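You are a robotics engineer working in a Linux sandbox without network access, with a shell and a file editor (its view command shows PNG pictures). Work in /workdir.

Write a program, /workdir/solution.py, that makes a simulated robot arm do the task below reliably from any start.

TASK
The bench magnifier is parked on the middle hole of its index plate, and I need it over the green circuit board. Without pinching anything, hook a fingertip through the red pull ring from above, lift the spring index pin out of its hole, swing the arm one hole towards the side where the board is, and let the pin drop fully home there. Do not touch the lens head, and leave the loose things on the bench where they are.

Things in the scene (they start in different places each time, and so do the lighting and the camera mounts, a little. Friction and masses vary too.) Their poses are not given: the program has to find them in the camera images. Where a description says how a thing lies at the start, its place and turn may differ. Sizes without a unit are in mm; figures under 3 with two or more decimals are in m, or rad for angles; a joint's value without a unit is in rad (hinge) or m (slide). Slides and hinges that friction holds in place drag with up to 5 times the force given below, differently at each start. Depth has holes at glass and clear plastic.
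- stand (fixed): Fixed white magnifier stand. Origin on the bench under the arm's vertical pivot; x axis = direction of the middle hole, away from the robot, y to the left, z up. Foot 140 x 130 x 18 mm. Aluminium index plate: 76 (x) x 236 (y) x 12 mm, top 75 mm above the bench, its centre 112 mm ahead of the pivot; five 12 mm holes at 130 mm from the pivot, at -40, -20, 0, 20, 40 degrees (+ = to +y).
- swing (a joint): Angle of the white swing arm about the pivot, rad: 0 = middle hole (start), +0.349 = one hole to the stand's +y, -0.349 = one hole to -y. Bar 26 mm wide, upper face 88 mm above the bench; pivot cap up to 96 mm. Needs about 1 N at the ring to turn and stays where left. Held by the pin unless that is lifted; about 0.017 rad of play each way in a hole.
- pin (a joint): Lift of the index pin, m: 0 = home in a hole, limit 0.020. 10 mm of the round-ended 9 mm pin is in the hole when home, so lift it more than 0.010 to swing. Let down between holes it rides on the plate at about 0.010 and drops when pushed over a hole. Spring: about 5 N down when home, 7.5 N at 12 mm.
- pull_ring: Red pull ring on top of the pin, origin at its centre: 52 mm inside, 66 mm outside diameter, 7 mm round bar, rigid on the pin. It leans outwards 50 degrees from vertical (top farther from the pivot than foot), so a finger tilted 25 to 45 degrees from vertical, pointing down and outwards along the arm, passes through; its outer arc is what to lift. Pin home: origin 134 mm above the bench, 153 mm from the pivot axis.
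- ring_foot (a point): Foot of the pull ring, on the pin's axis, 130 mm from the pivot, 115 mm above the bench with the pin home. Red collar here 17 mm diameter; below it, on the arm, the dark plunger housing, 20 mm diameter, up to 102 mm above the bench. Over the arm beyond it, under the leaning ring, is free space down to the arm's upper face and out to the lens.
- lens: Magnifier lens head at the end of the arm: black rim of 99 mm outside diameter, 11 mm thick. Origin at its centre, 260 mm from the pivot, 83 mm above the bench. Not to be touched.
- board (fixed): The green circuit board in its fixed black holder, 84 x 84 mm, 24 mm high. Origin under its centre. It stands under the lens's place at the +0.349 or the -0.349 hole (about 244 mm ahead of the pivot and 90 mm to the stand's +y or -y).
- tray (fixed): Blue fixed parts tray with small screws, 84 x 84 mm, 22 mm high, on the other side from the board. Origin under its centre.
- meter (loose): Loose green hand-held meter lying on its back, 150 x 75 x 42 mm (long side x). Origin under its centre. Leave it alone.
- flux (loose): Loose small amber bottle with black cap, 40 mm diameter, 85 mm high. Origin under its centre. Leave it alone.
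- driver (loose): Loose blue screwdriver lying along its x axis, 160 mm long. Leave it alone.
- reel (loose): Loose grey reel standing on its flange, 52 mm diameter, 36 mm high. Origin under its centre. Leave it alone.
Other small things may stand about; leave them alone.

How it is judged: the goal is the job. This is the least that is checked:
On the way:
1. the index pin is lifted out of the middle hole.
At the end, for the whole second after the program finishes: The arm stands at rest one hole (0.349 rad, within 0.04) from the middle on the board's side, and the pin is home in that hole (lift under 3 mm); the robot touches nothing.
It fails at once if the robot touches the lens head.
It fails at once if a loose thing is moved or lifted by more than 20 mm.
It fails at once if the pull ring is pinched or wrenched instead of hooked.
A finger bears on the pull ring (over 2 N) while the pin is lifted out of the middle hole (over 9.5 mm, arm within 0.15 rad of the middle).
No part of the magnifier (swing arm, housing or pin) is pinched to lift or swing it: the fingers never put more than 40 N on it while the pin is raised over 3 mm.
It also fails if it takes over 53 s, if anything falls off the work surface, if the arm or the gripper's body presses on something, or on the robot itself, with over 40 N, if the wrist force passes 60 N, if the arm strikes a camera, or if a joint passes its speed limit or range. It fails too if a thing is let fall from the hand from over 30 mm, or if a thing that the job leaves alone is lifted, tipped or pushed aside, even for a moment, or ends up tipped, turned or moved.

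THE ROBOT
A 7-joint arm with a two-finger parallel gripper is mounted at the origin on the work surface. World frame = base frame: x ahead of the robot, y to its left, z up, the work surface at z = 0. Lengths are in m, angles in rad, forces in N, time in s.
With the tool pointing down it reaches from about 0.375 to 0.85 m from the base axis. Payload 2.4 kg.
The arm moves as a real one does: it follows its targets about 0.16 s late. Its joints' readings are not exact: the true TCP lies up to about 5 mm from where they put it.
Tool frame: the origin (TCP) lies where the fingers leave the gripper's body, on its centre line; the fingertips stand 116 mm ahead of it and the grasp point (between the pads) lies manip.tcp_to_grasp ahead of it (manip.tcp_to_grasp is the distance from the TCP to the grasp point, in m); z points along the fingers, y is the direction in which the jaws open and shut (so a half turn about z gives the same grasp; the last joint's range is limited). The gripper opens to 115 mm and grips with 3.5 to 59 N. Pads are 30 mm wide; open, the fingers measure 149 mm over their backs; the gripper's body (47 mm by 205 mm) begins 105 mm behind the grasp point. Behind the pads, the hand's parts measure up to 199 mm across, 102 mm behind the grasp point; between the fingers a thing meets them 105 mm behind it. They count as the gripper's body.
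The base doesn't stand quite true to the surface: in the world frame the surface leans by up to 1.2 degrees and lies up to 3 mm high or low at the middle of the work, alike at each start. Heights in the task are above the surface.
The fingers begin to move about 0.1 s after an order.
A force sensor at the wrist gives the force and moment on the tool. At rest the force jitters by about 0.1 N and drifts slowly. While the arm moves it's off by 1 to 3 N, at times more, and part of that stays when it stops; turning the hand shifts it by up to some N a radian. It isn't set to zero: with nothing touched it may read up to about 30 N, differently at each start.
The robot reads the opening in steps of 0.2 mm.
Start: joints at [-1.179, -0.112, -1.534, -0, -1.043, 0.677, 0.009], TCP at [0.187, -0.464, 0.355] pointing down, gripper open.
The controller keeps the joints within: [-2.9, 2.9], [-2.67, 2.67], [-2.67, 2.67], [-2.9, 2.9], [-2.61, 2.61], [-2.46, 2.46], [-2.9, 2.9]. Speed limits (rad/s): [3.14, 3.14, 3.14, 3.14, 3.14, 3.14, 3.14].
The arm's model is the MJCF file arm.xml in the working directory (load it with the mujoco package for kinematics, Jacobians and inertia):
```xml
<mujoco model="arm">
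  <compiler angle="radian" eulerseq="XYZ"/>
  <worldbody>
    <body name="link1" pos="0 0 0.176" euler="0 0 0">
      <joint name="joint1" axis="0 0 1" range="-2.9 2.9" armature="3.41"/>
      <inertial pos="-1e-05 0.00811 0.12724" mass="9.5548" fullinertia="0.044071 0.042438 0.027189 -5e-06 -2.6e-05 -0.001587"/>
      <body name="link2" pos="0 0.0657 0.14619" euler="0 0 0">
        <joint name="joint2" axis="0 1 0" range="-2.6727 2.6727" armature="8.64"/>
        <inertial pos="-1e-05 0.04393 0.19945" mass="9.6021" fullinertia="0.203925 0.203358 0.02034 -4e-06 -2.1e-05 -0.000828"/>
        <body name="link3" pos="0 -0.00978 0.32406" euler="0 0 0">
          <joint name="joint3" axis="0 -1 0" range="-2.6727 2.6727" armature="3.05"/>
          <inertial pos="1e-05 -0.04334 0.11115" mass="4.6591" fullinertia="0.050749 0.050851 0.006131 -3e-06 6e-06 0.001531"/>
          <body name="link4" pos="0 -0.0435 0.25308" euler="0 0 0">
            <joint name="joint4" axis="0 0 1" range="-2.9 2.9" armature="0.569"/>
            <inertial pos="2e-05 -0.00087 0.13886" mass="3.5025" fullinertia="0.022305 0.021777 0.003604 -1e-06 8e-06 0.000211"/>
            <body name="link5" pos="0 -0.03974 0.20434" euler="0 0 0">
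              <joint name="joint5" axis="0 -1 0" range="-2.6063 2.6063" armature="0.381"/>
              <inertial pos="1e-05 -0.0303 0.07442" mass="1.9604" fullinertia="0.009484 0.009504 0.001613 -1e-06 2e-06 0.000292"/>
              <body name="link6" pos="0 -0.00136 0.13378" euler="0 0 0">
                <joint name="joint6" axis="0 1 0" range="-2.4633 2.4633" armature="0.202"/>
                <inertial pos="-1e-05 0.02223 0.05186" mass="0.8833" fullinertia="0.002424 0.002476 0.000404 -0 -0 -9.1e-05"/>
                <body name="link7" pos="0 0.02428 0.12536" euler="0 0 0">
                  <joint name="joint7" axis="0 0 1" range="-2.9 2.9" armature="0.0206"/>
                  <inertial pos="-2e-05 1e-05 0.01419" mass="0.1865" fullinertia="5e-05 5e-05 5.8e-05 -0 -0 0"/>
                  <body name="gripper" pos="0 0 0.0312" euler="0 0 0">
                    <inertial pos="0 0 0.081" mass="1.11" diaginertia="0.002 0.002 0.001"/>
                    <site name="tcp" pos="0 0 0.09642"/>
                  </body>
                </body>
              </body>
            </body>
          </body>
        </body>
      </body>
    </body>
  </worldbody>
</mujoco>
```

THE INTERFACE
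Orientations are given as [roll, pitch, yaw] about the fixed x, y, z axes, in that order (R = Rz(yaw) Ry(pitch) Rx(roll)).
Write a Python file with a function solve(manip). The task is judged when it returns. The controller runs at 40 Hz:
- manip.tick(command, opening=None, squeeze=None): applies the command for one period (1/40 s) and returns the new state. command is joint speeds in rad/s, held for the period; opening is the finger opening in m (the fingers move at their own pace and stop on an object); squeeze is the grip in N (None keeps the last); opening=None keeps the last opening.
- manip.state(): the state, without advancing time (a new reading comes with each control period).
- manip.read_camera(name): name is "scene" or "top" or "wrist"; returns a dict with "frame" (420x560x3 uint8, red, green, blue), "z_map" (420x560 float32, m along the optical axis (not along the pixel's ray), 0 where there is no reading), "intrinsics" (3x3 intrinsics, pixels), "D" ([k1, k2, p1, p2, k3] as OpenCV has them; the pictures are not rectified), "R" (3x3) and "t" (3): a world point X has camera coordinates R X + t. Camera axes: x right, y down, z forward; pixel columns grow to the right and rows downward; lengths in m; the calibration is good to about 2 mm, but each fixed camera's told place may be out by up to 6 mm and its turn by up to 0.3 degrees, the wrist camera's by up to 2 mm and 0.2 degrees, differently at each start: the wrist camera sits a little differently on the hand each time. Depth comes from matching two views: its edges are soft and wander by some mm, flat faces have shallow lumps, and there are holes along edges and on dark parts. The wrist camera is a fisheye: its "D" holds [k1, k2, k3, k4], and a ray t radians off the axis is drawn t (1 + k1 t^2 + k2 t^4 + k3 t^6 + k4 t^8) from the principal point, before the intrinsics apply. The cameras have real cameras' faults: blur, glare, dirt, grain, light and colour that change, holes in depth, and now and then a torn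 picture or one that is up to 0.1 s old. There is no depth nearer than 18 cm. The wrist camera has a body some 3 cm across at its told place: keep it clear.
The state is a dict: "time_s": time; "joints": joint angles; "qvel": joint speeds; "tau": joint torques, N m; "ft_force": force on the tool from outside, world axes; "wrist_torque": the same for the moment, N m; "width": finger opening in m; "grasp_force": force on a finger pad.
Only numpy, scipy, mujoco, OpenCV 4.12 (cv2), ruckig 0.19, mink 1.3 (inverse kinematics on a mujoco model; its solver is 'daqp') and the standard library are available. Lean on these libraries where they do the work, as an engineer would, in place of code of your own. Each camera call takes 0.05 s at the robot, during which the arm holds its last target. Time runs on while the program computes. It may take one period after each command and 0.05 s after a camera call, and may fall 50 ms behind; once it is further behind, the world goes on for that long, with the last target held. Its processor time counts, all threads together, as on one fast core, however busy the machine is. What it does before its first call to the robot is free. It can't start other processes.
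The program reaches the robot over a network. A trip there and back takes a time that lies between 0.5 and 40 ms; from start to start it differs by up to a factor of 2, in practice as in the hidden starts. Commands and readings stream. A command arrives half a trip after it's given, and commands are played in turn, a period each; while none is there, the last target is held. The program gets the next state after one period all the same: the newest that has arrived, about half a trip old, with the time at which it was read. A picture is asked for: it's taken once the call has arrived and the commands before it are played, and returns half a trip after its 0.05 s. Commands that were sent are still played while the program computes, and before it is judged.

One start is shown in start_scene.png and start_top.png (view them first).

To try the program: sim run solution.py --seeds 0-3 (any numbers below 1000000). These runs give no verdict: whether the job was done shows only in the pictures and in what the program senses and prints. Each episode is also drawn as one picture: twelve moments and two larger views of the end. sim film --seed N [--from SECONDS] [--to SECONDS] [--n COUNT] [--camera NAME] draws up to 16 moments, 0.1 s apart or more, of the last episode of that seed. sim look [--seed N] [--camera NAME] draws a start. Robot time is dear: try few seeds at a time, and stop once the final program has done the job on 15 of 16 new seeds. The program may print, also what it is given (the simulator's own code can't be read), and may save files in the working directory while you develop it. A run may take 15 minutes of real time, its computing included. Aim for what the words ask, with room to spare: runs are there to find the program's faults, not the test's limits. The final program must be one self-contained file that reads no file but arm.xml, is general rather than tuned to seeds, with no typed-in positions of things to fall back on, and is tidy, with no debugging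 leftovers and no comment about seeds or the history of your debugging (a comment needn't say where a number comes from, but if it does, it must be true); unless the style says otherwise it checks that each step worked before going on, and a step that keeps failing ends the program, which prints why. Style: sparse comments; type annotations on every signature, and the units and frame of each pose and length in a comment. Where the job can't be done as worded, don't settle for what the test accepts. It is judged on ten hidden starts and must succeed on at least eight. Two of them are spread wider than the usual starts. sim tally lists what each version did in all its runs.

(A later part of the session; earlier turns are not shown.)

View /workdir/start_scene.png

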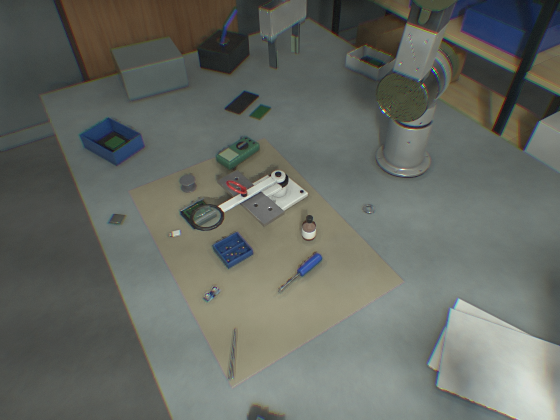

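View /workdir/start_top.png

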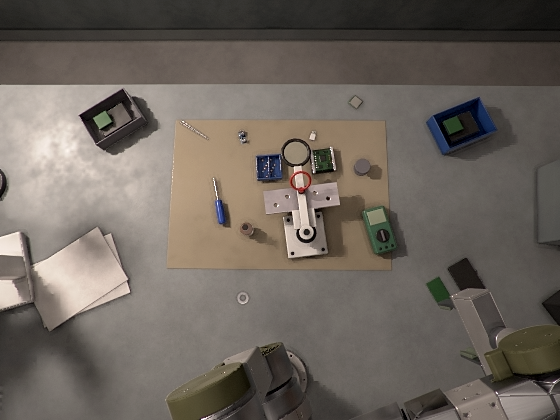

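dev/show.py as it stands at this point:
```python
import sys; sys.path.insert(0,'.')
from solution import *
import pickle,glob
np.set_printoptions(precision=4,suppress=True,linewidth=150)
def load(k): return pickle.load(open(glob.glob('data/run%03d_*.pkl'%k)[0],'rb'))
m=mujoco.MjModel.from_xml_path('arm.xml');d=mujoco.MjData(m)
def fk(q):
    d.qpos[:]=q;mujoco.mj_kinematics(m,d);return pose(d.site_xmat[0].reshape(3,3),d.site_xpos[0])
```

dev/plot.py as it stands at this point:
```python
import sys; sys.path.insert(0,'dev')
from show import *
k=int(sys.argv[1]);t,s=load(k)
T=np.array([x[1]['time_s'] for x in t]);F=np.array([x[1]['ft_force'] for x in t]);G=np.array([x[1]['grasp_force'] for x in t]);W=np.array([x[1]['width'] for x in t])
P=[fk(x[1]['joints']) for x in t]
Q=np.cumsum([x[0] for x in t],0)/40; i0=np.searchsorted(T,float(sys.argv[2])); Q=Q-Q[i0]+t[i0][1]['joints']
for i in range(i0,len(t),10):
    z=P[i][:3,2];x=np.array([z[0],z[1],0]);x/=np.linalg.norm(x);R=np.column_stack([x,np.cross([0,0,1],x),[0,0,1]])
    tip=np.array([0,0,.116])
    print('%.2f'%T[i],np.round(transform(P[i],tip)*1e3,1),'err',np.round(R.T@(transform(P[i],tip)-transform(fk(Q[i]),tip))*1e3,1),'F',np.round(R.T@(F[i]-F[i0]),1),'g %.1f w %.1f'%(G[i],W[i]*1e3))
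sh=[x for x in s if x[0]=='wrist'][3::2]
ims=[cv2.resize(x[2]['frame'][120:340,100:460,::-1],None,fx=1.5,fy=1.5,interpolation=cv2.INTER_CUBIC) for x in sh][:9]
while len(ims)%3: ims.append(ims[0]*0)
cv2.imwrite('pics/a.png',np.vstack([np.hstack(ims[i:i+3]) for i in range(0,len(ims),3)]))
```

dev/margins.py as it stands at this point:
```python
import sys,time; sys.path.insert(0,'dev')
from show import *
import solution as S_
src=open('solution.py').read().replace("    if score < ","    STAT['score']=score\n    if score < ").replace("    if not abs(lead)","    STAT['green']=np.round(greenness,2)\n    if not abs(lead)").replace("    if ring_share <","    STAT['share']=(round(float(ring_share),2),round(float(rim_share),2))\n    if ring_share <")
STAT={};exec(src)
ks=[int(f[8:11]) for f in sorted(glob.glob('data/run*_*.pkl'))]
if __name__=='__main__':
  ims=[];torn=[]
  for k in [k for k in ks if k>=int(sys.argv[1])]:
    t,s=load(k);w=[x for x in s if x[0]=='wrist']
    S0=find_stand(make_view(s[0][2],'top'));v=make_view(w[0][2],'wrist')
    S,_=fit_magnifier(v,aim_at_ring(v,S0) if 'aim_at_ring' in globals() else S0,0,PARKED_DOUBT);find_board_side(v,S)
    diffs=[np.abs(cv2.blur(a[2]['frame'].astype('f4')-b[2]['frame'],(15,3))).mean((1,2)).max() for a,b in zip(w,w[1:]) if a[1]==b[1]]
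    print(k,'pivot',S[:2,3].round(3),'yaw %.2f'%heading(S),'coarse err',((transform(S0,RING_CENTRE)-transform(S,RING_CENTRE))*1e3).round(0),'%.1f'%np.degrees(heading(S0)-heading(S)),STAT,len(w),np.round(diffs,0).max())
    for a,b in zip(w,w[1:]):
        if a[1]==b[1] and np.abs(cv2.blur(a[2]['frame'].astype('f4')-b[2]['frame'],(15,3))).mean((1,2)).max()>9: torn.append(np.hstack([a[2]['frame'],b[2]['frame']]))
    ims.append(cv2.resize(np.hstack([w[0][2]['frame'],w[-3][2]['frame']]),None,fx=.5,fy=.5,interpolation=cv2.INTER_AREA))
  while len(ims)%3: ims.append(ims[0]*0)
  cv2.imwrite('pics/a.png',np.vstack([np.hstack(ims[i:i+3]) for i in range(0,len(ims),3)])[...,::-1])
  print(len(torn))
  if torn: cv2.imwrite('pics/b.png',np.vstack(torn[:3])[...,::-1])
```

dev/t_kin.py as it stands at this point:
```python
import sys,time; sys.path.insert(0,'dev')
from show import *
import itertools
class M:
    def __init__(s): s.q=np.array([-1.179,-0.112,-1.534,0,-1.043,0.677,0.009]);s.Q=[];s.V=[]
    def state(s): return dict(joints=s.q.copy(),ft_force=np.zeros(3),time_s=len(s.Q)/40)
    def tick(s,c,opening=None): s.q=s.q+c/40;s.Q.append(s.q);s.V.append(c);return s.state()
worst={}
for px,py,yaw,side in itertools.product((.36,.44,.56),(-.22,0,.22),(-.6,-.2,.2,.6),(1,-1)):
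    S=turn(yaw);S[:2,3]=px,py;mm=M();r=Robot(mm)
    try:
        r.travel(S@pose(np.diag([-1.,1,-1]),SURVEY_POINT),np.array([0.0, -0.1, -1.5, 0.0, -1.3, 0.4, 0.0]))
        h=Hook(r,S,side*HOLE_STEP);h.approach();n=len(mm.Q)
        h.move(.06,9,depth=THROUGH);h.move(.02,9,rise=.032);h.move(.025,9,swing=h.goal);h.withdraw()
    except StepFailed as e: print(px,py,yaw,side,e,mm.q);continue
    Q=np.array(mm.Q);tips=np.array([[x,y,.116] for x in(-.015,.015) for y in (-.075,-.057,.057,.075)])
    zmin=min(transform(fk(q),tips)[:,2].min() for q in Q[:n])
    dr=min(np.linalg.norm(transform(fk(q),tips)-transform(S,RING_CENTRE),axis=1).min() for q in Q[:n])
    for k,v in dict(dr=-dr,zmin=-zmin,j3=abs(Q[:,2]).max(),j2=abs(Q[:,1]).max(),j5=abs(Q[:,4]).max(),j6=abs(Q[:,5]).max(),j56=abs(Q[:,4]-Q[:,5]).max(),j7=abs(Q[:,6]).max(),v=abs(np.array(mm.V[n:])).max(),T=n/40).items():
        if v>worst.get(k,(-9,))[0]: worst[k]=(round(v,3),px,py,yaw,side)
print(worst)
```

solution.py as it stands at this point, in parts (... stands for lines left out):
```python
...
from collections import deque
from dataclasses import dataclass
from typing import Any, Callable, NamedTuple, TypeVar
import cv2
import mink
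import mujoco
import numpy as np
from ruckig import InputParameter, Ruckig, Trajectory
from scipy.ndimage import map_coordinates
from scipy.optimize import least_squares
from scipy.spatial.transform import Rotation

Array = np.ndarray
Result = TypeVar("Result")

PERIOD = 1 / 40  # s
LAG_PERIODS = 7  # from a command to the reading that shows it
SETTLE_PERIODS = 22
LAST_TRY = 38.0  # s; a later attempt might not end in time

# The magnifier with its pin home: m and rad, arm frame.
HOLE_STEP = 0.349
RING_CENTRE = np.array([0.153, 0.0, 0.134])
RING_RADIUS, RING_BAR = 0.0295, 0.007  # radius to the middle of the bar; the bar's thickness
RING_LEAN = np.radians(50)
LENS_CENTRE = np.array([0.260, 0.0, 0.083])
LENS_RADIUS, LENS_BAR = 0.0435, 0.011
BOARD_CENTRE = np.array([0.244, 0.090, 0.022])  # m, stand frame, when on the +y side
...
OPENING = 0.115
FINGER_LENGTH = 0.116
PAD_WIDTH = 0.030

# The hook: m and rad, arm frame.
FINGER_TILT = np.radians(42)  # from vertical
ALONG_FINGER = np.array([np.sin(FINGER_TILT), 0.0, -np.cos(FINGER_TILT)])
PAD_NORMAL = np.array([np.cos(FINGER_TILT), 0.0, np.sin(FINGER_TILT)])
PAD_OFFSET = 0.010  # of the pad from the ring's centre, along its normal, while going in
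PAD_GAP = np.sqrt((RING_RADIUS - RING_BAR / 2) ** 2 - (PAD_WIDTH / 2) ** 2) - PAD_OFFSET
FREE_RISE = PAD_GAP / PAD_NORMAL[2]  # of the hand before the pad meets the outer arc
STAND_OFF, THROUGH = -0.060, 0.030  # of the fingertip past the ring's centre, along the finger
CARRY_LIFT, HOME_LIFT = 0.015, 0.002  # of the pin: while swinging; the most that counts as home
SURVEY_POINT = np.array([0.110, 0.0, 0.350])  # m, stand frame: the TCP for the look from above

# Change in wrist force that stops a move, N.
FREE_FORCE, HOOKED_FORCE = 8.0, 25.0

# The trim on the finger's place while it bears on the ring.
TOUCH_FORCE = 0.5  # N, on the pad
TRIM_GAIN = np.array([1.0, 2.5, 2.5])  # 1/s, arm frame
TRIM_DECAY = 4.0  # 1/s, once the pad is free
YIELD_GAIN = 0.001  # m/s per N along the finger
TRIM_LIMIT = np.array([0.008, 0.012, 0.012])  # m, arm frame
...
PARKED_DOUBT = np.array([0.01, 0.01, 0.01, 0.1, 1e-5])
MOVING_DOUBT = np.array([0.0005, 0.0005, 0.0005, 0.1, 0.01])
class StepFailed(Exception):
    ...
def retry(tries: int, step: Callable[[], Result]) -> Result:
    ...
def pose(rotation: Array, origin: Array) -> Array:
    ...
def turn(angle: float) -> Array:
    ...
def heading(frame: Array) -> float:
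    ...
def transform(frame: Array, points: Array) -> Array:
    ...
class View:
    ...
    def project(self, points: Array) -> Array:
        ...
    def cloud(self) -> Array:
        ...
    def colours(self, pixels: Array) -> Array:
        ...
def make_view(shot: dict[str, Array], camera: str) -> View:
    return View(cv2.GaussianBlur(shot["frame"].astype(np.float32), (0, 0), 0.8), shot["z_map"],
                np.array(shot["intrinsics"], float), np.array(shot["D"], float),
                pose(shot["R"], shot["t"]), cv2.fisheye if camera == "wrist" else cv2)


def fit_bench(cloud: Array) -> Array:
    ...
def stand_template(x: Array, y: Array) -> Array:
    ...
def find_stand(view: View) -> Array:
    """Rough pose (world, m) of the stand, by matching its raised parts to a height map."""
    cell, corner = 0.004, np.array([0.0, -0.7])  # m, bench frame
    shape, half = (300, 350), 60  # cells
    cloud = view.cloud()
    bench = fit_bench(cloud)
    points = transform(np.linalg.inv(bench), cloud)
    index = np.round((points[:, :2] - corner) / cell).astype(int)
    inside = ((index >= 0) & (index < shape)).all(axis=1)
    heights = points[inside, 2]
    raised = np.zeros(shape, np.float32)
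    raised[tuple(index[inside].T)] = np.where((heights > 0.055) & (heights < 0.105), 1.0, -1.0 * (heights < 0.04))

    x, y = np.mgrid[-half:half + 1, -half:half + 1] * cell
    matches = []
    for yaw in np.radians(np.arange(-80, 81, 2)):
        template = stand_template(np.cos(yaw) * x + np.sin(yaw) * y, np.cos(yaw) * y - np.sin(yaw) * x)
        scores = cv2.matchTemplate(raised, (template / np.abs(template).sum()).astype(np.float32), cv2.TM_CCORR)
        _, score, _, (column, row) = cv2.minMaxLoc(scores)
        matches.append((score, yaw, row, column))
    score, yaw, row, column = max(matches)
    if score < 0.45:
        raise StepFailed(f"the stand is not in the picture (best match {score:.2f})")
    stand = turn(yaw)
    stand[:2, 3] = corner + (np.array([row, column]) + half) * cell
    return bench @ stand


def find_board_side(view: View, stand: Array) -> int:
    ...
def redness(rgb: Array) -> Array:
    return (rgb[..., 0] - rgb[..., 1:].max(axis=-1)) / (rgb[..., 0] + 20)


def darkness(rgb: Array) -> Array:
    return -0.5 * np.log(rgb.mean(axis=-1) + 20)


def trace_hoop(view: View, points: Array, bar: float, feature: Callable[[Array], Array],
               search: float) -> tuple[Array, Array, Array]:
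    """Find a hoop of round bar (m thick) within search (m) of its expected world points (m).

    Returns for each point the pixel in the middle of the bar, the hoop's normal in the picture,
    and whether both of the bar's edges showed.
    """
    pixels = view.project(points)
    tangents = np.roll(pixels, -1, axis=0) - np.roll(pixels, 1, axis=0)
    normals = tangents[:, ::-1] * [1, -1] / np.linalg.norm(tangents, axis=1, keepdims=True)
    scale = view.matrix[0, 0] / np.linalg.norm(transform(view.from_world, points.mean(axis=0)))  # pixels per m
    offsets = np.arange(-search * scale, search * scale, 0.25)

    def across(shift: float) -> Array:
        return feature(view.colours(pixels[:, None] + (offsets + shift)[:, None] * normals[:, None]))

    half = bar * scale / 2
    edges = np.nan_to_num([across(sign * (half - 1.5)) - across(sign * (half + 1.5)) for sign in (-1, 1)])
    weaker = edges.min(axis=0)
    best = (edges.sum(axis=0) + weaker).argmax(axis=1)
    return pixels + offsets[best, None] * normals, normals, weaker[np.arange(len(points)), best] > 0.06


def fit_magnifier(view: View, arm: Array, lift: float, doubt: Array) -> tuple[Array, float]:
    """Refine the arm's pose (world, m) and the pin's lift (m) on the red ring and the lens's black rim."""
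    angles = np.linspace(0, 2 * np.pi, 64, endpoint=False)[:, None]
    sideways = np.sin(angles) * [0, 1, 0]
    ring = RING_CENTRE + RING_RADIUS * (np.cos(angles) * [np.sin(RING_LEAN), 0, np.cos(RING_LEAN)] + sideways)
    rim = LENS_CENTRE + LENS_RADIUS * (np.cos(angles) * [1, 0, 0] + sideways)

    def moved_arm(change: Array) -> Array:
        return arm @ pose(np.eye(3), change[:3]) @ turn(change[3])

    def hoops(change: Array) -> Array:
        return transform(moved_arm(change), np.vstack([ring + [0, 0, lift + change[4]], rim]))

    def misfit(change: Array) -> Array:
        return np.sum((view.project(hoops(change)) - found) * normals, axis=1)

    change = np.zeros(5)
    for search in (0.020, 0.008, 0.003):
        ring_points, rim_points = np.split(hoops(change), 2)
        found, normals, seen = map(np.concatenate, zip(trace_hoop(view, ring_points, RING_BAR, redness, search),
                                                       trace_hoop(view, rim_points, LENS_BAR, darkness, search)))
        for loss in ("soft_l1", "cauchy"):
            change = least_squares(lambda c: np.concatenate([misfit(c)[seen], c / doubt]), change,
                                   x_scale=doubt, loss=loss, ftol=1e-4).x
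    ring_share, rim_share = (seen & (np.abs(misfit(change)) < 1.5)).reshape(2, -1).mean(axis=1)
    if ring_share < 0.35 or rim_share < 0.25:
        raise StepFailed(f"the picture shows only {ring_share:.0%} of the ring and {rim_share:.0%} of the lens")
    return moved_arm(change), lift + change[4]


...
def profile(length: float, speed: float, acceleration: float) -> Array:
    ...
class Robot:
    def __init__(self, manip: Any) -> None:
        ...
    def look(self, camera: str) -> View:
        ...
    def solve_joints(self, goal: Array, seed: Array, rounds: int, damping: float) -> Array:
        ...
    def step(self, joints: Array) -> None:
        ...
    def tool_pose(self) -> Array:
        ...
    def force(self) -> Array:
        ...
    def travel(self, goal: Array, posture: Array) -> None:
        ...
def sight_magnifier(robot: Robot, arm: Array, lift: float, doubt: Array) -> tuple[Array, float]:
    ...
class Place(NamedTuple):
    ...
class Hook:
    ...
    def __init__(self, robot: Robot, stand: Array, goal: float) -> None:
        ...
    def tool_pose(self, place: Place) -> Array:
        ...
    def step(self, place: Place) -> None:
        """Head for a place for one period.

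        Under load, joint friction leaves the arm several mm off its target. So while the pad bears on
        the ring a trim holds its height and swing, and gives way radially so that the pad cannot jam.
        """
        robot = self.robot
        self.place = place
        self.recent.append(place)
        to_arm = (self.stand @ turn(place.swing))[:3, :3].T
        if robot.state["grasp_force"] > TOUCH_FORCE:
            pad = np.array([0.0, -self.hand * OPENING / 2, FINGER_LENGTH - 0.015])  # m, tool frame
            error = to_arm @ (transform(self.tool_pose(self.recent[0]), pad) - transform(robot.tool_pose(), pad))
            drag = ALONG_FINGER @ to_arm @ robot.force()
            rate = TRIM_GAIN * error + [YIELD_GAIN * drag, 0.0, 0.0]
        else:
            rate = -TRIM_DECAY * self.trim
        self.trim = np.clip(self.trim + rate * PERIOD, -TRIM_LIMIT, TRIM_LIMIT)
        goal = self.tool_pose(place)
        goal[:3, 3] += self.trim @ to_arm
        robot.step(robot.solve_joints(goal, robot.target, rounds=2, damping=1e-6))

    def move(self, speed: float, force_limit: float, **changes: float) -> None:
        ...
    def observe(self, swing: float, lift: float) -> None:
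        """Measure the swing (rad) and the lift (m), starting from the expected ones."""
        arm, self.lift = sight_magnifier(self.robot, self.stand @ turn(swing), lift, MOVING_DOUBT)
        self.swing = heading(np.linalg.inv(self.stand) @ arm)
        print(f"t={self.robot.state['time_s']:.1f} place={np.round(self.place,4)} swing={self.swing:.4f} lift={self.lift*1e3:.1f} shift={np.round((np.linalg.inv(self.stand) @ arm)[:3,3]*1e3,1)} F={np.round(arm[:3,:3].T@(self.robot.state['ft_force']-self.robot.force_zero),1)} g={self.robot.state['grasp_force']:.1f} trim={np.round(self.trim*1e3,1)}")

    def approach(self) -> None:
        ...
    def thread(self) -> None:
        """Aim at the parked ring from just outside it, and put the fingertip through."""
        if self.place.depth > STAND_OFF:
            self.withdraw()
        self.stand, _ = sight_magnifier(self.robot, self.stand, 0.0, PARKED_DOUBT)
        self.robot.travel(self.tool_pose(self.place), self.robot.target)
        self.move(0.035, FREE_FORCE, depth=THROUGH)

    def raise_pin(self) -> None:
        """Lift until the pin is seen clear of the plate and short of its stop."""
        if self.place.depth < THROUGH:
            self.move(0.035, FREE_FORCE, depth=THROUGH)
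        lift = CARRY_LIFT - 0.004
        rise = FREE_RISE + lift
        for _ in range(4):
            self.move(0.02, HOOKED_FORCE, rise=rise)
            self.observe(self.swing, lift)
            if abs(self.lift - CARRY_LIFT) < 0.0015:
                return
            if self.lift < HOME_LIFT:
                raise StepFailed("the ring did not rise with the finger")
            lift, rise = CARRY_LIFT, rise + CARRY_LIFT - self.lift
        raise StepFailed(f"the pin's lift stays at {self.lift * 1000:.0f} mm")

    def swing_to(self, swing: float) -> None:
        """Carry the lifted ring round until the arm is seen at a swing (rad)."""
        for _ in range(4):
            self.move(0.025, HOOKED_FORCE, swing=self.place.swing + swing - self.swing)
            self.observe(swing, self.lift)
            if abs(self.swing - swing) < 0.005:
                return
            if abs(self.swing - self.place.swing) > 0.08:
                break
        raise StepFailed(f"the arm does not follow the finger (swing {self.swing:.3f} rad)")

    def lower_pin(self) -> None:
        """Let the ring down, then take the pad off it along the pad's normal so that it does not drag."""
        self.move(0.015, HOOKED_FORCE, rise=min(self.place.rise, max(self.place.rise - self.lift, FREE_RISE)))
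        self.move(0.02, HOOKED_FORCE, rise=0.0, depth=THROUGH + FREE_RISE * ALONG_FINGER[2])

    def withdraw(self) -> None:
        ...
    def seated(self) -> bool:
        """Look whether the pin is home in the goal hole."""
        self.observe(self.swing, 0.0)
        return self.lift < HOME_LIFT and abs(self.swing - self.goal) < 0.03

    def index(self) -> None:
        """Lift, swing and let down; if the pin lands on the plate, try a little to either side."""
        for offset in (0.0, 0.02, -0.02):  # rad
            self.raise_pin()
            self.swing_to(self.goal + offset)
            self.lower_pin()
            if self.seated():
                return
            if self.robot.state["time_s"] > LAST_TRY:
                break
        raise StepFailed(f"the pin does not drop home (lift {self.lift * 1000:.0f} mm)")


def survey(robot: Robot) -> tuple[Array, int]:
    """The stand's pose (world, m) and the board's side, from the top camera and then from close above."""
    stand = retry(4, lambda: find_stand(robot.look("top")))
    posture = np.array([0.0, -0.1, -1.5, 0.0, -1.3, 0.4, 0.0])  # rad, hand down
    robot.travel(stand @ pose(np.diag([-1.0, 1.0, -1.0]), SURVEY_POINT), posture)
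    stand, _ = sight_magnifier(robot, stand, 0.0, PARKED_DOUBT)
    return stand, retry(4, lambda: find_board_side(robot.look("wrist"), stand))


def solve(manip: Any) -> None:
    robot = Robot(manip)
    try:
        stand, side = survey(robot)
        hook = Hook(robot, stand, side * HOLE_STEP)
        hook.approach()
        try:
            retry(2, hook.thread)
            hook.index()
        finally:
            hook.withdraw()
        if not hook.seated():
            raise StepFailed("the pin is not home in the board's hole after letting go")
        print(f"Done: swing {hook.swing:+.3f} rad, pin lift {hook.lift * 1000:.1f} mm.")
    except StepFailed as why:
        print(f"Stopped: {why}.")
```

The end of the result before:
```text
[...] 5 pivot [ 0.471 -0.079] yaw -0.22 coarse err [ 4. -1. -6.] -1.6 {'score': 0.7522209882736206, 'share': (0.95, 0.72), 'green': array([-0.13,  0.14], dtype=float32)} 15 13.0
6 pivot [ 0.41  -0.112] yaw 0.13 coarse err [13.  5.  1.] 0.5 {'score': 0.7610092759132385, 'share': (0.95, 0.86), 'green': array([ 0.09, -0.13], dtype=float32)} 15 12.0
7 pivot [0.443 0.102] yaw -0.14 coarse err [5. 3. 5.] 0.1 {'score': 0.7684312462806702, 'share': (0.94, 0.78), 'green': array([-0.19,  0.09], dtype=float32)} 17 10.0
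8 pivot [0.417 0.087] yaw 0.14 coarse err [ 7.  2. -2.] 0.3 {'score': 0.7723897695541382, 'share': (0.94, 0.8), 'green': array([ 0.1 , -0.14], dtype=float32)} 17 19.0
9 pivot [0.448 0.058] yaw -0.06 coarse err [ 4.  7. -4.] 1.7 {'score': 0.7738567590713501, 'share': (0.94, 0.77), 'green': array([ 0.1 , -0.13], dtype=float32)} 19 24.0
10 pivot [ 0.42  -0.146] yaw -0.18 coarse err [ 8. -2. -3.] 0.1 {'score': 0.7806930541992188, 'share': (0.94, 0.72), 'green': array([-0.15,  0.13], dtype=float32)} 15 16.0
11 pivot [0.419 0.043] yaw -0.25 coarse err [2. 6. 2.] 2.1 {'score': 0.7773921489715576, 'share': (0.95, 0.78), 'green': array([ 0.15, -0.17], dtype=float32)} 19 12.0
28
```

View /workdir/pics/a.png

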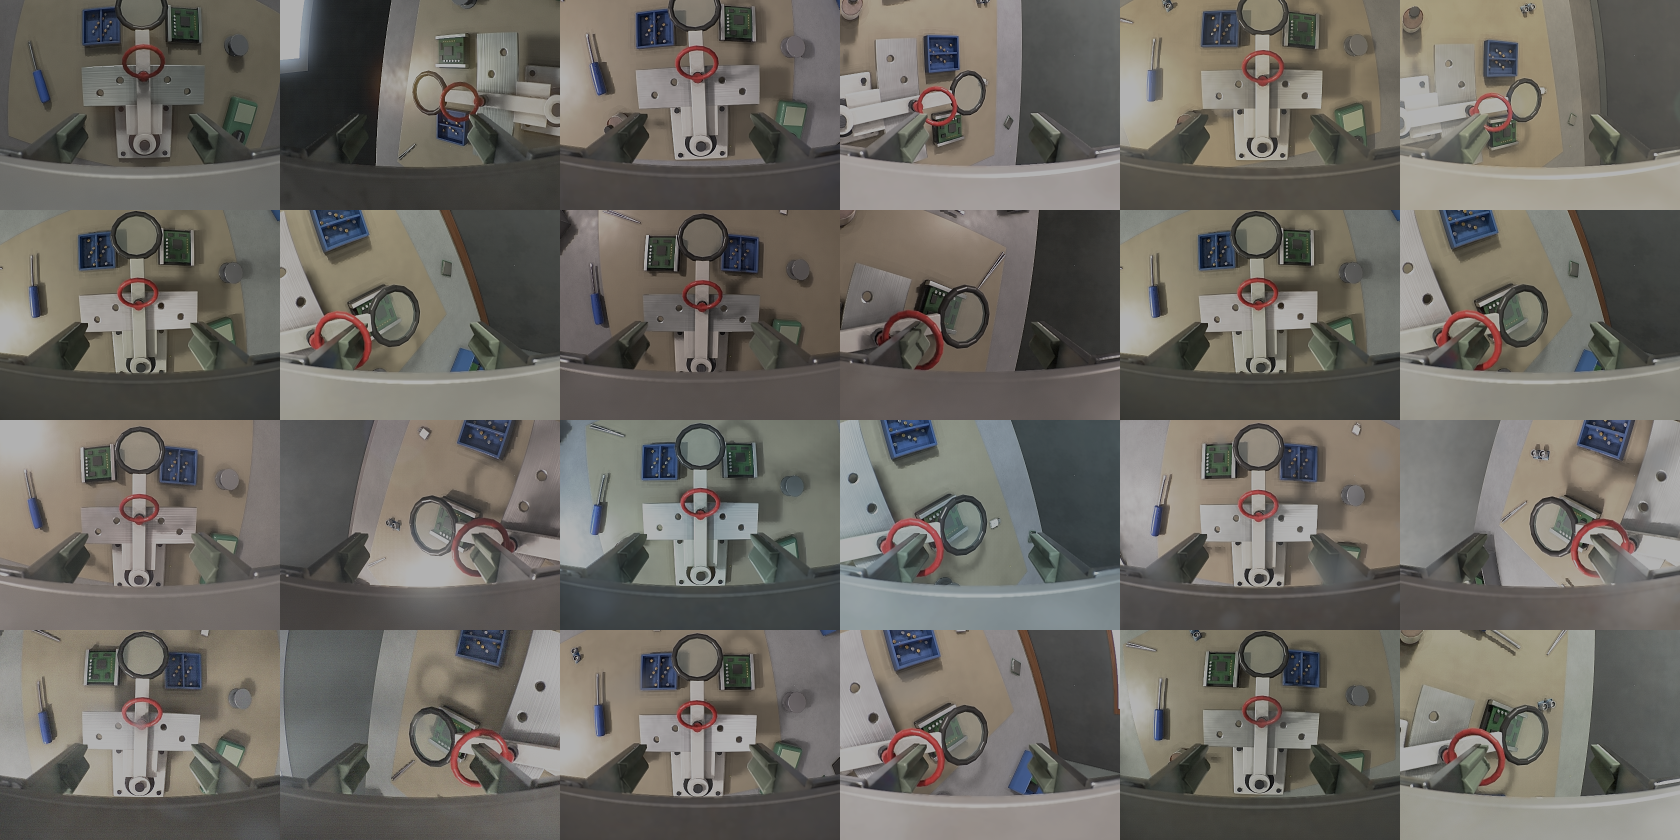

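```bash
cd /workdir; cat > dev/forces.py <<'E'
import sys; sys.path.insert(0,'dev')
from show import *
ks=[int(f[8:11]) for f in sorted(glob.glob('data/run*_*.pkl'))]
for k in [k for k in ks if k>=int(sys.argv[1])]:
    t,s=load(k);T=np.array([x[1]['time_s'] for x in t]);F=np.array([x[1]['ft_force'] for x in t]);G=np.array([x[1]['grasp_force'] for x in t])
    i0=np.argmax(G>0);F=F-F[i0-40:i0-20].mean(0);n=np.convolve(np.linalg.norm(F,axis=1),np.ones(3)/3,'same')
    i1=len(G)-np.argmax(G[::-1]>0)
    print(k,'%.1f-%.1f'%(T[i0],T[i1]),' '.join('%2.0f'%n[i:i+16].max() for i in range(i0,i1,16)),'| free max %.1f %.1f'%(n[i0-150:i0].max(),n[i1+4:].max()))
E
python dev/forces.py 6; python dev/plot.py 10 9.7 | cut -c1-100 | sed -n 14,48p
```

```text
6 10.7-19.0  6  9 10 11 12 12 13 16 17 16 15 15 13 13 13 11 10  8  8  5 | free max 1.3 1.3
7 10.8-20.0  7  9 10 11 11 12 12 15 17 17 14 14 13 12 12 12 12 12 10  9  8  7 | free max 1.0 1.6
8 11.7-21.4  6  8  9  9 10 11 12 12 12 14 16 17 18 15 15 14 13 13 13 12 12 10  6 | free max 1.3 2.4
9 12.0-23.0  5  9 10 11 12 13 13 13 14 13 12 12 13 14 15 15 15 14 14 15 15 14 13 13 12  7 | free max 1.1 1.7
10 11.3-20.2  6  9 10 11 11 12 13 13 13 14 16 19 19 17 15 14 13 13 12 12  9 | free max 1.3 1.3
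11 10.5-21.5  7 10 11 11 12 12 12 11 10 10 10 10 11 11 11 12 12 11 11 13 14 13 12 11  9  5 | free max 1.4 1.3
13.12 [ 636.5 -189.   191.6] err [-5.8  2.6 -6.5] F [-7.6  0.8 -7.1] g 5.0 w 115.2
13.37 [ 636.5 -189.3  193.6] err [-6.2  2.6 -6.6] F [-8.1  1.1 -7.7] g 5.3 w 115.2
13.62 [ 636.5 -189.4  194.6] err [-6.8  2.6 -6.8] F [-8.2  1.2 -7.9] g 5.4 w 115.2
14.03 [ 636.5 -189.5  195.7] err [-7.2  2.7 -6.2] F [-8.5  0.7 -8.1] g 5.6 w 115.2
14.28 [ 636.5 -189.6  195.9] err [-7.6  5.9 -6. ] F [-8.4  1.3 -7.8] g 5.6 w 115.2
14.53 [ 635.4 -194.8  195.8] err [-8. 10. -6.] F [-8.   1.2 -8. ] g 5.2 w 115.2
14.78 [ 633.2 -204.   195.7] err [-8.4 10.3 -5.9] F [-8.6  1.9 -9.8] g 5.4 w 115.2
15.03 [ 630.5 -213.6  195.5] err [-8.6  9.6 -5.9] F [-7.5  2.  -8.7] g 5.5 w 115.2
15.28 [ 627.5 -222.7  195.5] err [-8.7  8.8 -5.6] F [-8.9  1.8 -9. ] g 5.7 w 115.2
15.53 [ 624.3 -231.4  196. ] err [-8.8  8.2 -4.6] F [-9.8  1.7 -9.2] g 6.2 w 115.2
15.78 [ 621.  -239.9  196.4] err [-8.6  7.7 -3.3] F [-11.9   0.8  -8.8] g 7.0 w 115.2
16.03 [ 617.3 -248.1  195.5] err [-8.3  7.3 -3.2] F [-13.6   1.5  -7.9] g 7.5 w 115.2
16.28 [ 613.2 -256.1  194.9] err [-7.8  6.5 -3.5] F [-15.4   1.4  -8. ] g 7.9 w 115.2
16.53 [ 610.  -261.6  194.8] err [-7.2  1.5 -3.4] F [-16.2   1.2  -7.6] g 8.0 w 115.2
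16.78 [ 609.5 -262.3  194.5] err [-6.6  0.4 -3.7] F [-15.    1.1  -8.1] g 7.5 w 115.2
17.03 [ 609.4 -262.1  194.2] err [-6.3  0.1 -4.2] F [-13.3   0.3  -7.9] g 7.0 w 115.2
17.44 [ 609.4 -262.   194.2] err [-6.2 -0.2 -3.1] F [-12.6  -0.6  -7.6] g 6.7 w 115.2
17.69 [ 609.3 -261.9  193.3] err [-6.3 -0.6  0. ] F [-11.8  -0.7  -7.6] g 6.3 w 115.2
17.94 [ 609.3 -261.8  190.8] err [-6.4 -0.9  2.7] F [-10.6  -0.7  -6.9] g 6.0 w 115.2
18.19 [ 609.5 -261.7  185.8] err [-6.2 -1.   2.7] F [-11.   -1.1  -5.9] g 5.8 w 115.2
18.44 [ 609.8 -261.5  182. ] err [-5.7 -0.9  0.2] F [-11.7  -0.5  -5.1] g 5.6 w 115.2
18.69 [ 609.9 -261.3  181.4] err [-5.3 -0.7 -0.4] F [-11.3  -0.7  -5. ] g 5.6 w 115.2
18.94 [ 610.  -261.2  181.2] err [-4.8 -0.4 -0.9] F [-10.9  -1.   -4.9] g 5.4 w 115.2
19.19 [ 610.  -261.1  180.9] err [-3.8 -0.2 -0.5] F [-10.8  -1.   -5. ] g 5.3 w 115.2
19.44 [ 610.3 -260.7  180.1] err [-1.3  0.5  0.9] F [-11.3  -0.7  -1.6] g 4.7 w 115.2
19.69 [ 610.4 -260.2  180.2] err [2.  1.5 4.4] F [-9.6 -0.7  0.4] g 3.8 w 115.2
19.94 [ 610.5 -259.9  180.1] err [5.6 2.4 9. ] F [-5.4 -1.9  0.8] g 2.2 w 114.9
20.19 [ 609.6 -259.1  176.4] err [6.5 2.8 8.5] F [ 0.6 -0.7  0.4] g 0.0 w 114.9
20.44 [ 604.9 -258.3  170.1] err [1.6 0.7 1.3] F [-0.  -0.5  0.5] g 0.0 w 114.9
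20.69 [ 604.6 -257.9  169.8] err [0.7 0.7 0.2] F [ 0.2 -0.6  0.2] g 0.0 w 114.9
20.94 [ 603.7 -257.9  169.1] err [-0.2  0.1 -0.9] F [ 0.2 -0.6  0.3] g 0.0 w 114.9
21.36 [ 603.4 -258.1  169.1] err [-0.2 -0.1 -1.2] F [ 0.  -0.5  0.5] g 0.0 w 114.9
21.61 [ 602.6 -257.9  169.5] err [ 2.8 -0.3 -4.9] F [-0.6 -0.3 -0.4] g 0.0 w 114.9
21.86 [ 600.  -256.1  179.2] err [ 7.7 -0.  -3.9] F [ 0.4 -0.9 -0.2] g 0.0 w 114.9
22.11 [ 592.2 -251.4  187.2] err [ 7.   0.3 -5.1] F [-0.  -1.   0.4] g 0.0 w 114.9
```

```bash
cd /workdir; python - <<'E'
import re
s=open('solution.py').read()
def rep(a,b):
    global s
    assert s.count(a)==1,a
    s=s.replace(a,b)
rep("[YIELD_GAIN * drag, 0.0, 0.0]","[YIELD_GAIN * min(drag, 0.0), 0.0, 0.0]")
s=re.sub(r'        print\(f"t=.*\n','',s)
rep("LAST_TRY = 38.0","LAST_TRY = 36.0")
rep("PAD_OFFSET = 0.010","PAD_OFFSET = 0.011")
rep("STAND_OFF, THROUGH = -0.060, 0.030","STAND_OFF, THROUGH = -0.060, 0.033")
rep("CARRY_LIFT, HOME_LIFT = 0.015, 0.002","CARRY_LIFT, HOME_LIFT = 0.0155, 0.002")
rep("FREE_FORCE, HOOKED_FORCE = 8.0, 25.0","FREE_FORCE, HOOKED_FORCE = 10.0, 27.0")
rep("if score < 0.45","if score < 0.4")
# shared hoop outlines
rep('''    angles = np.linspace(0, 2 * np.pi, 64, endpoint=False)[:, None]
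    sideways = np.sin(angles) * [0, 1, 0]
    ring = RING_CENTRE + RING_RADIUS * (np.cos(angles) * [np.sin(RING_LEAN), 0, np.cos(RING_LEAN)] + sideways)
    rim = LENS_CENTRE + LENS_RADIUS * (np.cos(angles) * [1, 0, 0] + sideways)
''','''    ring, rim = hoop(RING_CENTRE, RING_RADIUS, RING_LEAN), hoop(LENS_CENTRE, LENS_RADIUS, np.pi / 2)
''')
rep('''def trace_hoop(''','''def hoop(centre: Array, radius: float, lean: float) -> Array:
    """Points around a circle that leans outwards from vertical (rad); m, arm frame."""
    angles = np.linspace(0, 2 * np.pi, 64, endpoint=False)[:, None]
    return centre + radius * (np.cos(angles) * [np.sin(lean), 0, np.cos(lean)] + np.sin(angles) * [0, 1, 0])


def aim_at_ring(view: View, stand: Array) -> Array:
    """Slide a rough pose of the stand (world, m) along the bench until its ring lies on the red one."""
    shifts = np.mgrid[-17:18, -17:18, 0:1].reshape(3, -1).T * 0.003  # m, stand frame
    rings = hoop(RING_CENTRE, RING_RADIUS, RING_LEAN)[::2] + shifts[:, None]
    red = np.nan_to_num(redness(view.colours(view.project(transform(stand, rings)))))
    return stand @ pose(np.eye(3), shifts[red.clip(0).reshape(len(shifts), -1).mean(axis=1).argmax()])


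def trace_hoop(''')
rep('''    stand, _ = sight_magnifier(robot, stand, 0.0, PARKED_DOUBT)
    return stand,''','''    stand, _ = retry(3, lambda: sight_magnifier(robot, aim_at_ring(robot.look("wrist"), stand), 0.0, PARKED_DOUBT))
    return stand,''')
a=s.index("    def raise_pin("); b=s.index("    def lower_pin(")
s=s[:a]+'''    def raise_pin(self) -> None:
        """Lift until the pin is seen clear of the plate and short of its stop."""
        if self.place.depth < THROUGH:
            self.move(0.035, FREE_FORCE, depth=THROUGH)
        lift = CARRY_LIFT - 0.002
        rise = FREE_RISE + lift
        for _ in range(4):
            self.move(0.02, HOOKED_FORCE, rise=rise)
            self.observe(self.swing, lift)
            if abs(self.lift - CARRY_LIFT) < 0.002:
                return
            lift, rise = CARRY_LIFT, rise + CARRY_LIFT - self.lift
            if rise > HIGHEST_RISE:
                break
        raise StepFailed(f"the ring does not follow the finger (lift {self.lift * 1000:.0f} mm)")

    def swing_to(self, swing: float) -> None:
        """Carry the lifted ring round until the arm is seen at a swing (rad)."""
        for gain, tolerance in ((1.0, 0.008), (0.7, 0.008), (0.7, 0.02)):  # tolerance in rad
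            self.move(0.025, HOOKED_FORCE, swing=self.place.swing + gain * (swing - self.swing))
            self.observe(swing, self.lift)
            if abs(self.swing - swing) < tolerance:
                return
            if abs(self.swing - self.place.swing) > 0.08:
                break
        raise StepFailed(f"the arm does not follow the finger (swing {self.swing:.3f} rad)")

'''+s[b:]
rep('''SURVEY_POINT =''','''HIGHEST_RISE = FREE_RISE + CARRY_LIFT + 0.016  # of the hand, with the fingertip still under the arc
SURVEY_POINT =''')
rep("abs(self.swing - self.goal) < 0.03","abs(self.swing - self.goal) < 0.04")
rep("for offset in (0.0, 0.02, -0.02):","for offset in (0.0, 0.025, -0.025):")
rep('''        try:
            retry(2, hook.thread)
            hook.index()
        finally:
            hook.withdraw()
''','''        try:
            retry(2, hook.thread)
            hook.index()
        except StepFailed as why:
            print(f"Stopped, and letting go of the ring: {why}.")
            hook.withdraw()
            return
        hook.withdraw()
''')
open('solution.py','w').write(s)
E
cat > dev/build.py <<'E'
import sys
s=open('solution.py').read()
a="        self.swing = heading(np.linalg.inv(self.stand) @ arm)\n"
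s=s.replace(a,a+'''        print(f"t={self.robot.state['time_s']:.1f} pl={np.round(self.place,3)} sw={self.swing:.4f} lift={self.lift*1e3:.1f} F={np.round(arm[:3,:3].T@self.robot.force(),1)} trim={np.round(self.trim*1e3,1)} {_SH}")\n''')
s=s.replace("    if ring_share <","    global _SH; _SH='%.2f %.2f'%(ring_share,rim_share)\n    if ring_share <")
for x,y in zip(sys.argv[1::2],sys.argv[2::2]):
    assert x in s; s=s.replace(x,y)
open('dev/t.py','w').write(s+open('dev/log.py').read())
E
cat > dev/stress.py <<'E'
import sys; sys.path.insert(0,'dev')
from margins import *
rng=np.random.default_rng(0)
def degr(f,mode):
    f=f.astype('f4')
    if mode=='wash': f=np.minimum(f*2.2+25,178)
    if mode=='dark': f=f*.35+rng.normal(0,5,f.shape)
    if mode=='blur': f=cv2.GaussianBlur(f,(0,0),2.2)
    if mode=='warm': f=f*[1.3,.95,.65]
    if mode=='cold': f=f*[.7,1,1.3]
    if mode=='haze': f=f*.4+110
    return np.clip(f,0,255).astype('u1')
res={}
for k in range(4,12):
    t,s=load(k);w=[x[2] for x in s if x[0]=='wrist']
    S0=find_stand(make_view(s[0][2],'top'));S1,_=fit_magnifier(make_view(w[0],'wrist'),S0,0,PARKED_DOUBT);side=find_board_side(make_view(w[0],'wrist'),S1)
    S2,_=fit_magnifier(make_view(w[3],'wrist'),S1,0,PARKED_DOUBT)
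    A,l=fit_magnifier(make_view(w[-5],'wrist'),S2@turn(side*.349),.014,MOVING_DOUBT)
    for mode in ('none','wash','dark','blur','warm','cold','haze'):
        V=lambda i:make_view(dict(w[i],frame=degr(w[i]['frame'],mode)),'wrist')
        try:
            v=V(0);S=S0@pose(np.eye(3),[*rng.uniform(-.03,.03,2),rng.uniform(-.008,.008)]);S=S@pose(np.eye(3),RING_CENTRE)@turn(rng.uniform(-.05,.05))@pose(np.eye(3),-RING_CENTRE)
            S,_=fit_magnifier(v,aim_at_ring(v,S),0,PARKED_DOUBT);assert find_board_side(v,S)==side;g=abs(np.diff(STAT['green'])[0])
            S,_=fit_magnifier(V(3),S,0,PARKED_DOUBT);sh=STAT['share']
            B,m=fit_magnifier(V(-5),S@turn(side*.349+rng.uniform(-.03,.03)),rng.uniform(0.003,.02),MOVING_DOUBT)
            res.setdefault(mode,[]).append([np.linalg.norm(transform(S,RING_CENTRE)-transform(S2,RING_CENTRE))*1e3,abs(heading(S)-heading(S2))*1e3,abs(heading(A)-heading(B))*1e3,abs(l-m)*1e3,-g,-sh[0],-sh[1],-STAT['share'][0],-STAT['share'][1]])
        except StepFailed as e: print(k,mode,e)
print('worst: ring mm, yaw mrad, swing mrad, lift mm, lead, shares')
for m,r in res.items(): print(m,np.abs(np.max(r,0)).round(2))
E
python dev/stress.py; python dev/t_kin.py 2>&1 | tail -1 | cut -c1-200
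```

```text
4 haze the board cannot be told from the tray
5 wash the picture shows only 19% of the ring and 39% of the lens
5 haze the board cannot be told from the tray
6 wash the board cannot be told from the tray
6 haze the board cannot be told from the tray
7 wash the picture shows only 28% of the ring and 64% of the lens
7 haze the board cannot be told from the tray
8 wash the picture shows only 17% of the ring and 44% of the lens
8 haze the board cannot be told from the tray
9 wash the picture shows only 0% of the ring and 45% of the lens
9 haze the board cannot be told from the tray
10 wash the picture shows only 30% of the ring and 52% of the lens
10 haze the board cannot be told from the tray
11 wash the picture shows only 20% of the ring and 23% of the lens
11 haze the board cannot be told from the tray
worst: ring mm, yaw mrad, swing mrad, lift mm, lead, shares
none [0.1  0.16 0.59 0.13 0.22 0.73 0.78 0.56 0.73]
wash [0.91 2.77 2.9  1.12 0.23 0.66 0.69 0.52 0.48]
dark [0.94 1.5  0.85 0.58 0.19 0.73 0.7  0.5  0.67]
blur [0.74 5.11 3.8  2.23 0.21 0.72 0.69 0.56 0.59]
warm [0.21 0.71 0.99 0.17 0.21 0.75 0.78 0.53 0.77]
cold [1.09 2.47 2.3  0.45 0.22 0.67 0.78 0.55 0.72]
KeyError: 'grasp_force'
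```

```bash
cd /workdir; python - <<'E'
s=open('solution.py').read()
def rep(a,b):
    global s
    assert s.count(a)==1,a
    s=s.replace(a,b)
rep('''    return View(cv2.GaussianBlur(shot["frame"].astype(np.float32), (0, 0), 0.8), shot["z_map"],
                np.array(shot["intrinsics"], float), np.array(shot["D"], float),
''','''    """Smooth a camera's picture and stretch its contrast, against grain and glare."""
    rgb = cv2.GaussianBlur(shot["frame"].astype(np.float32), (0, 0), 0.8)
    black, white = np.percentile(rgb[::3, ::3], [0.1, 99])
    rgb = (rgb - black).clip(0) * (180 / max(white - black, 1.0))
    return View(rgb, shot["z_map"], np.array(shot["intrinsics"], float), np.array(shot["D"], float),
''')
rep("best] > 0.06","best] > 0.04")
open('solution.py','w').write(s)
E
sed -i "s/ft_force=np.zeros(3),/ft_force=np.zeros(3),grasp_force=0.,/" dev/t_kin.py
python dev/stress.py; python dev/t_kin.py 2>&1 | tail -3 | cut -c1-200;  python dev/build.py; sim run dev/t.py --seeds 0
```

```text
5 wash the picture shows only 31% of the ring and 52% of the lens
6 wash the picture shows only 34% of the ring and 42% of the lens
7 wash the picture shows only 8% of the ring and 56% of the lens
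8 wash the picture shows only 34% of the ring and 78% of the lens
9 wash the picture shows only 2% of the ring and 81% of the lens
10 wash the picture shows only 34% of the ring and 50% of the lens
11 wash the picture shows only 30% of the ring and 39% of the lens
worst: ring mm, yaw mrad, swing mrad, lift mm, lead, shares
none [0.03 0.17 0.36 0.13 0.39 0.69 0.86 0.56 0.81]
wash [0.77 3.18 2.22 0.41 0.39 0.62 0.84 0.53 0.66]
dark [0.93 1.14 2.62 1.18 0.35 0.72 0.84 0.52 0.8 ]
blur [1.08 4.25 4.5  1.53 0.45 0.62 0.81 0.5  0.77]
warm [0.46 1.16 2.04 0.4  0.36 0.72 0.86 0.56 0.81]
cold [1.   1.35 1.07 0.32 0.32 0.7  0.86 0.55 0.81]
haze [0.12 0.29 0.46 0.38 0.39 0.69 0.86 0.56 0.81]
{'dr': (np.float64(-0.057), 0.36, 0.22, -0.6, 1), 'zmin': (np.float64(-0.162), 0.36, -0.22, 0.6, -1), 'j3': (np.float64(2.184), 0.36, 0, -0.2, -1), 'j2': (np.float64(0.688), 0.36, 0, -0.2, 1), 'j5': (
seed 0: ran (23.61 s, 0.33 s of it while the program computed)
  peaks (forces smoothed over 0.04 s; joint_speed as a share of its limit): {'wrist_N': 15.19, 'joint_speed': 0.32}
  printed:
    t=12.3 pl=[0.    0.029 0.033] sw=-0.0044 lift=14.1 F=[-5.5  1.5 -8.1] trim=[1.8 0.6 2. ] 0.56 0.89
    t=15.5 pl=[-0.345  0.029  0.033] sw=-0.3471 lift=12.3 F=[-10.6   1.7  -7.3] trim=[-2.2 -2.8 -3.5] 0.52 0.91
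    t=19.2 pl=[-0.345  0.     0.022] sw=-0.3421 lift=-0.2 F=[-1.   0.   0.4] trim=[-0.   0.  -0.1] 0.66 0.84
    t=22.1 pl=[-0.345  0.    -0.06 ] sw=-0.3430 lift=-0.2 F=[-1.1  0.2  0.1] trim=[-0.  0. -0.] 0.77 0.94
    Done: swing -0.343 rad, pin lift -0.2 mm.
    saved data/run012_19029.pkl
seed 0 drawn, picture: /workdir/pics/film_14_0.png
1 run
```

```bash
cd /workdir; python - <<'E'
import sys; sys.path.insert(0,'dev')
from show import *
t,s=load(12);w=[x[2] for x in s if x[0]=='wrist']
t,s=load(9);w2=[x[2] for x in s if x[0]=='wrist']
wash=lambda f:np.minimum(f*2.2+25,178).astype('u1')
cv2.imwrite('pics/a.png',np.vstack([np.hstack([w[0]['frame'],w[4]['frame'],w[-1]['frame']]),np.hstack([wash(w2[i]['frame']) for i in (0,3,-5)])])[...,::-1])
E
```

View /workdir/pics/a.png

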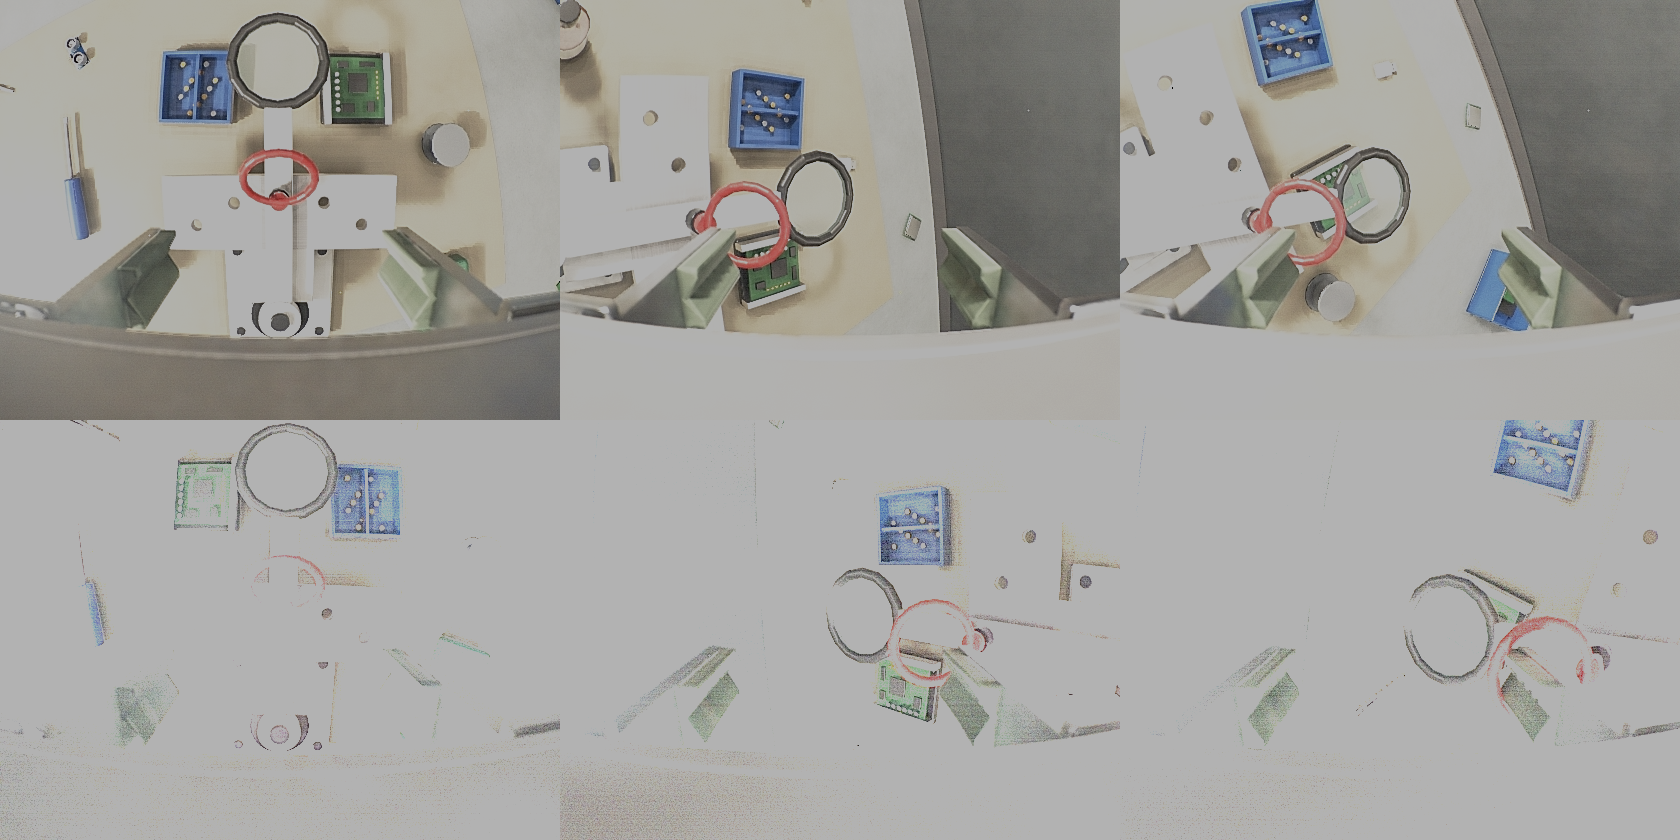

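```bash
cd /workdir; sed -i 's/ring_share < 0.35/ring_share < 0.3/' solution.py
python dev/build.py "(0.0, 0.025, -0.025)" "(0.06, -0.05, 0.0)"; sim run dev/t.py --seeds 12
python dev/build.py "        self.robot.travel(self.tool_pose(self.place), self.robot.target)" "        self.stand = self.stand @ pose(np.eye(3), [0, 0.014*(self.robot.state['time_s']<9), 0]); self.robot.travel(self.tool_pose(self.place), self.robot.target)"; sim run dev/t.py --seeds 13
```

```text
seed 12: ran (45.89 s, 0.26 s of it while the program computed)
  peaks (forces smoothed over 0.04 s; joint_speed as a share of its limit): {'wrist_N': 16.08, 'joint_speed': 0.32}
  printed:
    t=12.3 pl=[0.    0.029 0.033] sw=-0.0089 lift=12.9 F=[-6.7  0.1 -7.6] trim=[1.8 3.  2.9] 0.59 0.86
    t=13.5 pl=[0.    0.031 0.033] sw=-0.0088 lift=14.2 F=[-10.    0.6  -7.3] trim=[2.6 6.1 1.7] 0.59 0.88
    t=16.3 pl=[-0.28   0.031  0.033] sw=-0.2869 lift=13.2 F=[-10.6   0.6  -6.9] trim=[-0.8 -2.4 -1.6] 0.62 0.89
    t=20.1 pl=[-0.28   0.     0.022] sw=-0.2942 lift=10.5 F=[-0.5  0.1  0.6] trim=[-0. -0. -0.] 0.75 0.84
    t=23.9 pl=[-0.28   0.029  0.033] sw=-0.2920 lift=11.2 F=[-0.6  0.8 -7.1] trim=[0.5 1.3 2.3] 0.61 0.88
    t=25.2 pl=[-0.28   0.033  0.033] sw=-0.2865 lift=16.6 F=[-5.9 -0.8 -8.4] trim=[1.2 1.9 2.1] 0.62 0.86
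    t=26.9 pl=[-0.393  0.033  0.033] sw=-0.4003 lift=17.4 F=[-10.9   0.3  -8.2] trim=[ 1.1 -4.  -1.5] 0.61 0.83
    t=30.9 pl=[-0.393  0.     0.022] sw=-0.4096 lift=10.4 F=[-0.5 -0.2  0.3] trim=[-0. -0. -0.] 0.75 0.86
    t=34.8 pl=[-0.393  0.029  0.033] sw=-0.4073 lift=11.2 F=[-0.9 -0.2 -7.2] trim=[0.5 1.5 2.3] 0.62 0.84
    t=36.0 pl=[-0.393  0.033  0.033] sw=-0.3989 lift=16.7 F=[-6.7 -0.8 -8.1] trim=[1.  1.2 2.3] 0.64 0.86
    t=37.4 pl=[-0.343  0.033  0.033] sw=-0.3513 lift=18.1 F=[-9.6 -1.8 -7.9] trim=[ 1.2  2.6 -0.7] 0.62 0.84
    t=41.4 pl=[-0.343  0.     0.022] sw=-0.3427 lift=0.2 F=[-0.5  0.1  0.5] trim=[-0. -0. -0.] 0.70 0.88
    t=44.3 pl=[-0.343  0.    -0.06 ] sw=-0.3417 lift=0.3 F=[-0.4 -0.2  0.3] trim=[-0. -0. -0.] 0.80 0.89
    Done: swing -0.342 rad, pin lift 0.3 mm.
    saved data/run013_22345.pkl
seed 12 drawn, picture: /workdir/pics/film_15_12.png
1 run
seed 13: ran (30.15 s, 0.36 s of it while the program computed)
  peaks (forces smoothed over 0.04 s; joint_speed as a share of its limit): {'wrist_N': 38.06, 'joint_speed': 0.32}
  printed:
    Trying again: the finger met 14 N while changing its depth
    t=18.6 pl=[0.    0.029 0.033] sw=-0.0067 lift=15.8 F=[-6.  -0.3 -8.6] trim=[1.3 2.  1.5] 0.64 0.83
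    t=21.9 pl=[-0.342  0.029  0.033] sw=-0.3452 lift=13.4 F=[-10.7   1.   -8.4] trim=[ 1.1 -1.9  0.4] 0.64 0.89
    t=25.6 pl=[-0.342  0.     0.022] sw=-0.3339 lift=-0.2 F=[-0.2 -0.3 -0.4] trim=[-0.  -0.  -0.1] 0.69 0.89
    t=28.6 pl=[-0.342  0.    -0.06 ] sw=-0.3350 lift=-0.1 F=[-0.1 -0.3 -0.1] trim=[-0. -0. -0.] 0.80 0.92
    Done: swing -0.335 rad, pin lift -0.1 mm.
    saved data/run014_3619.pkl
seed 13 drawn, picture: /workdir/pics/film_16_13.png
1 run
```

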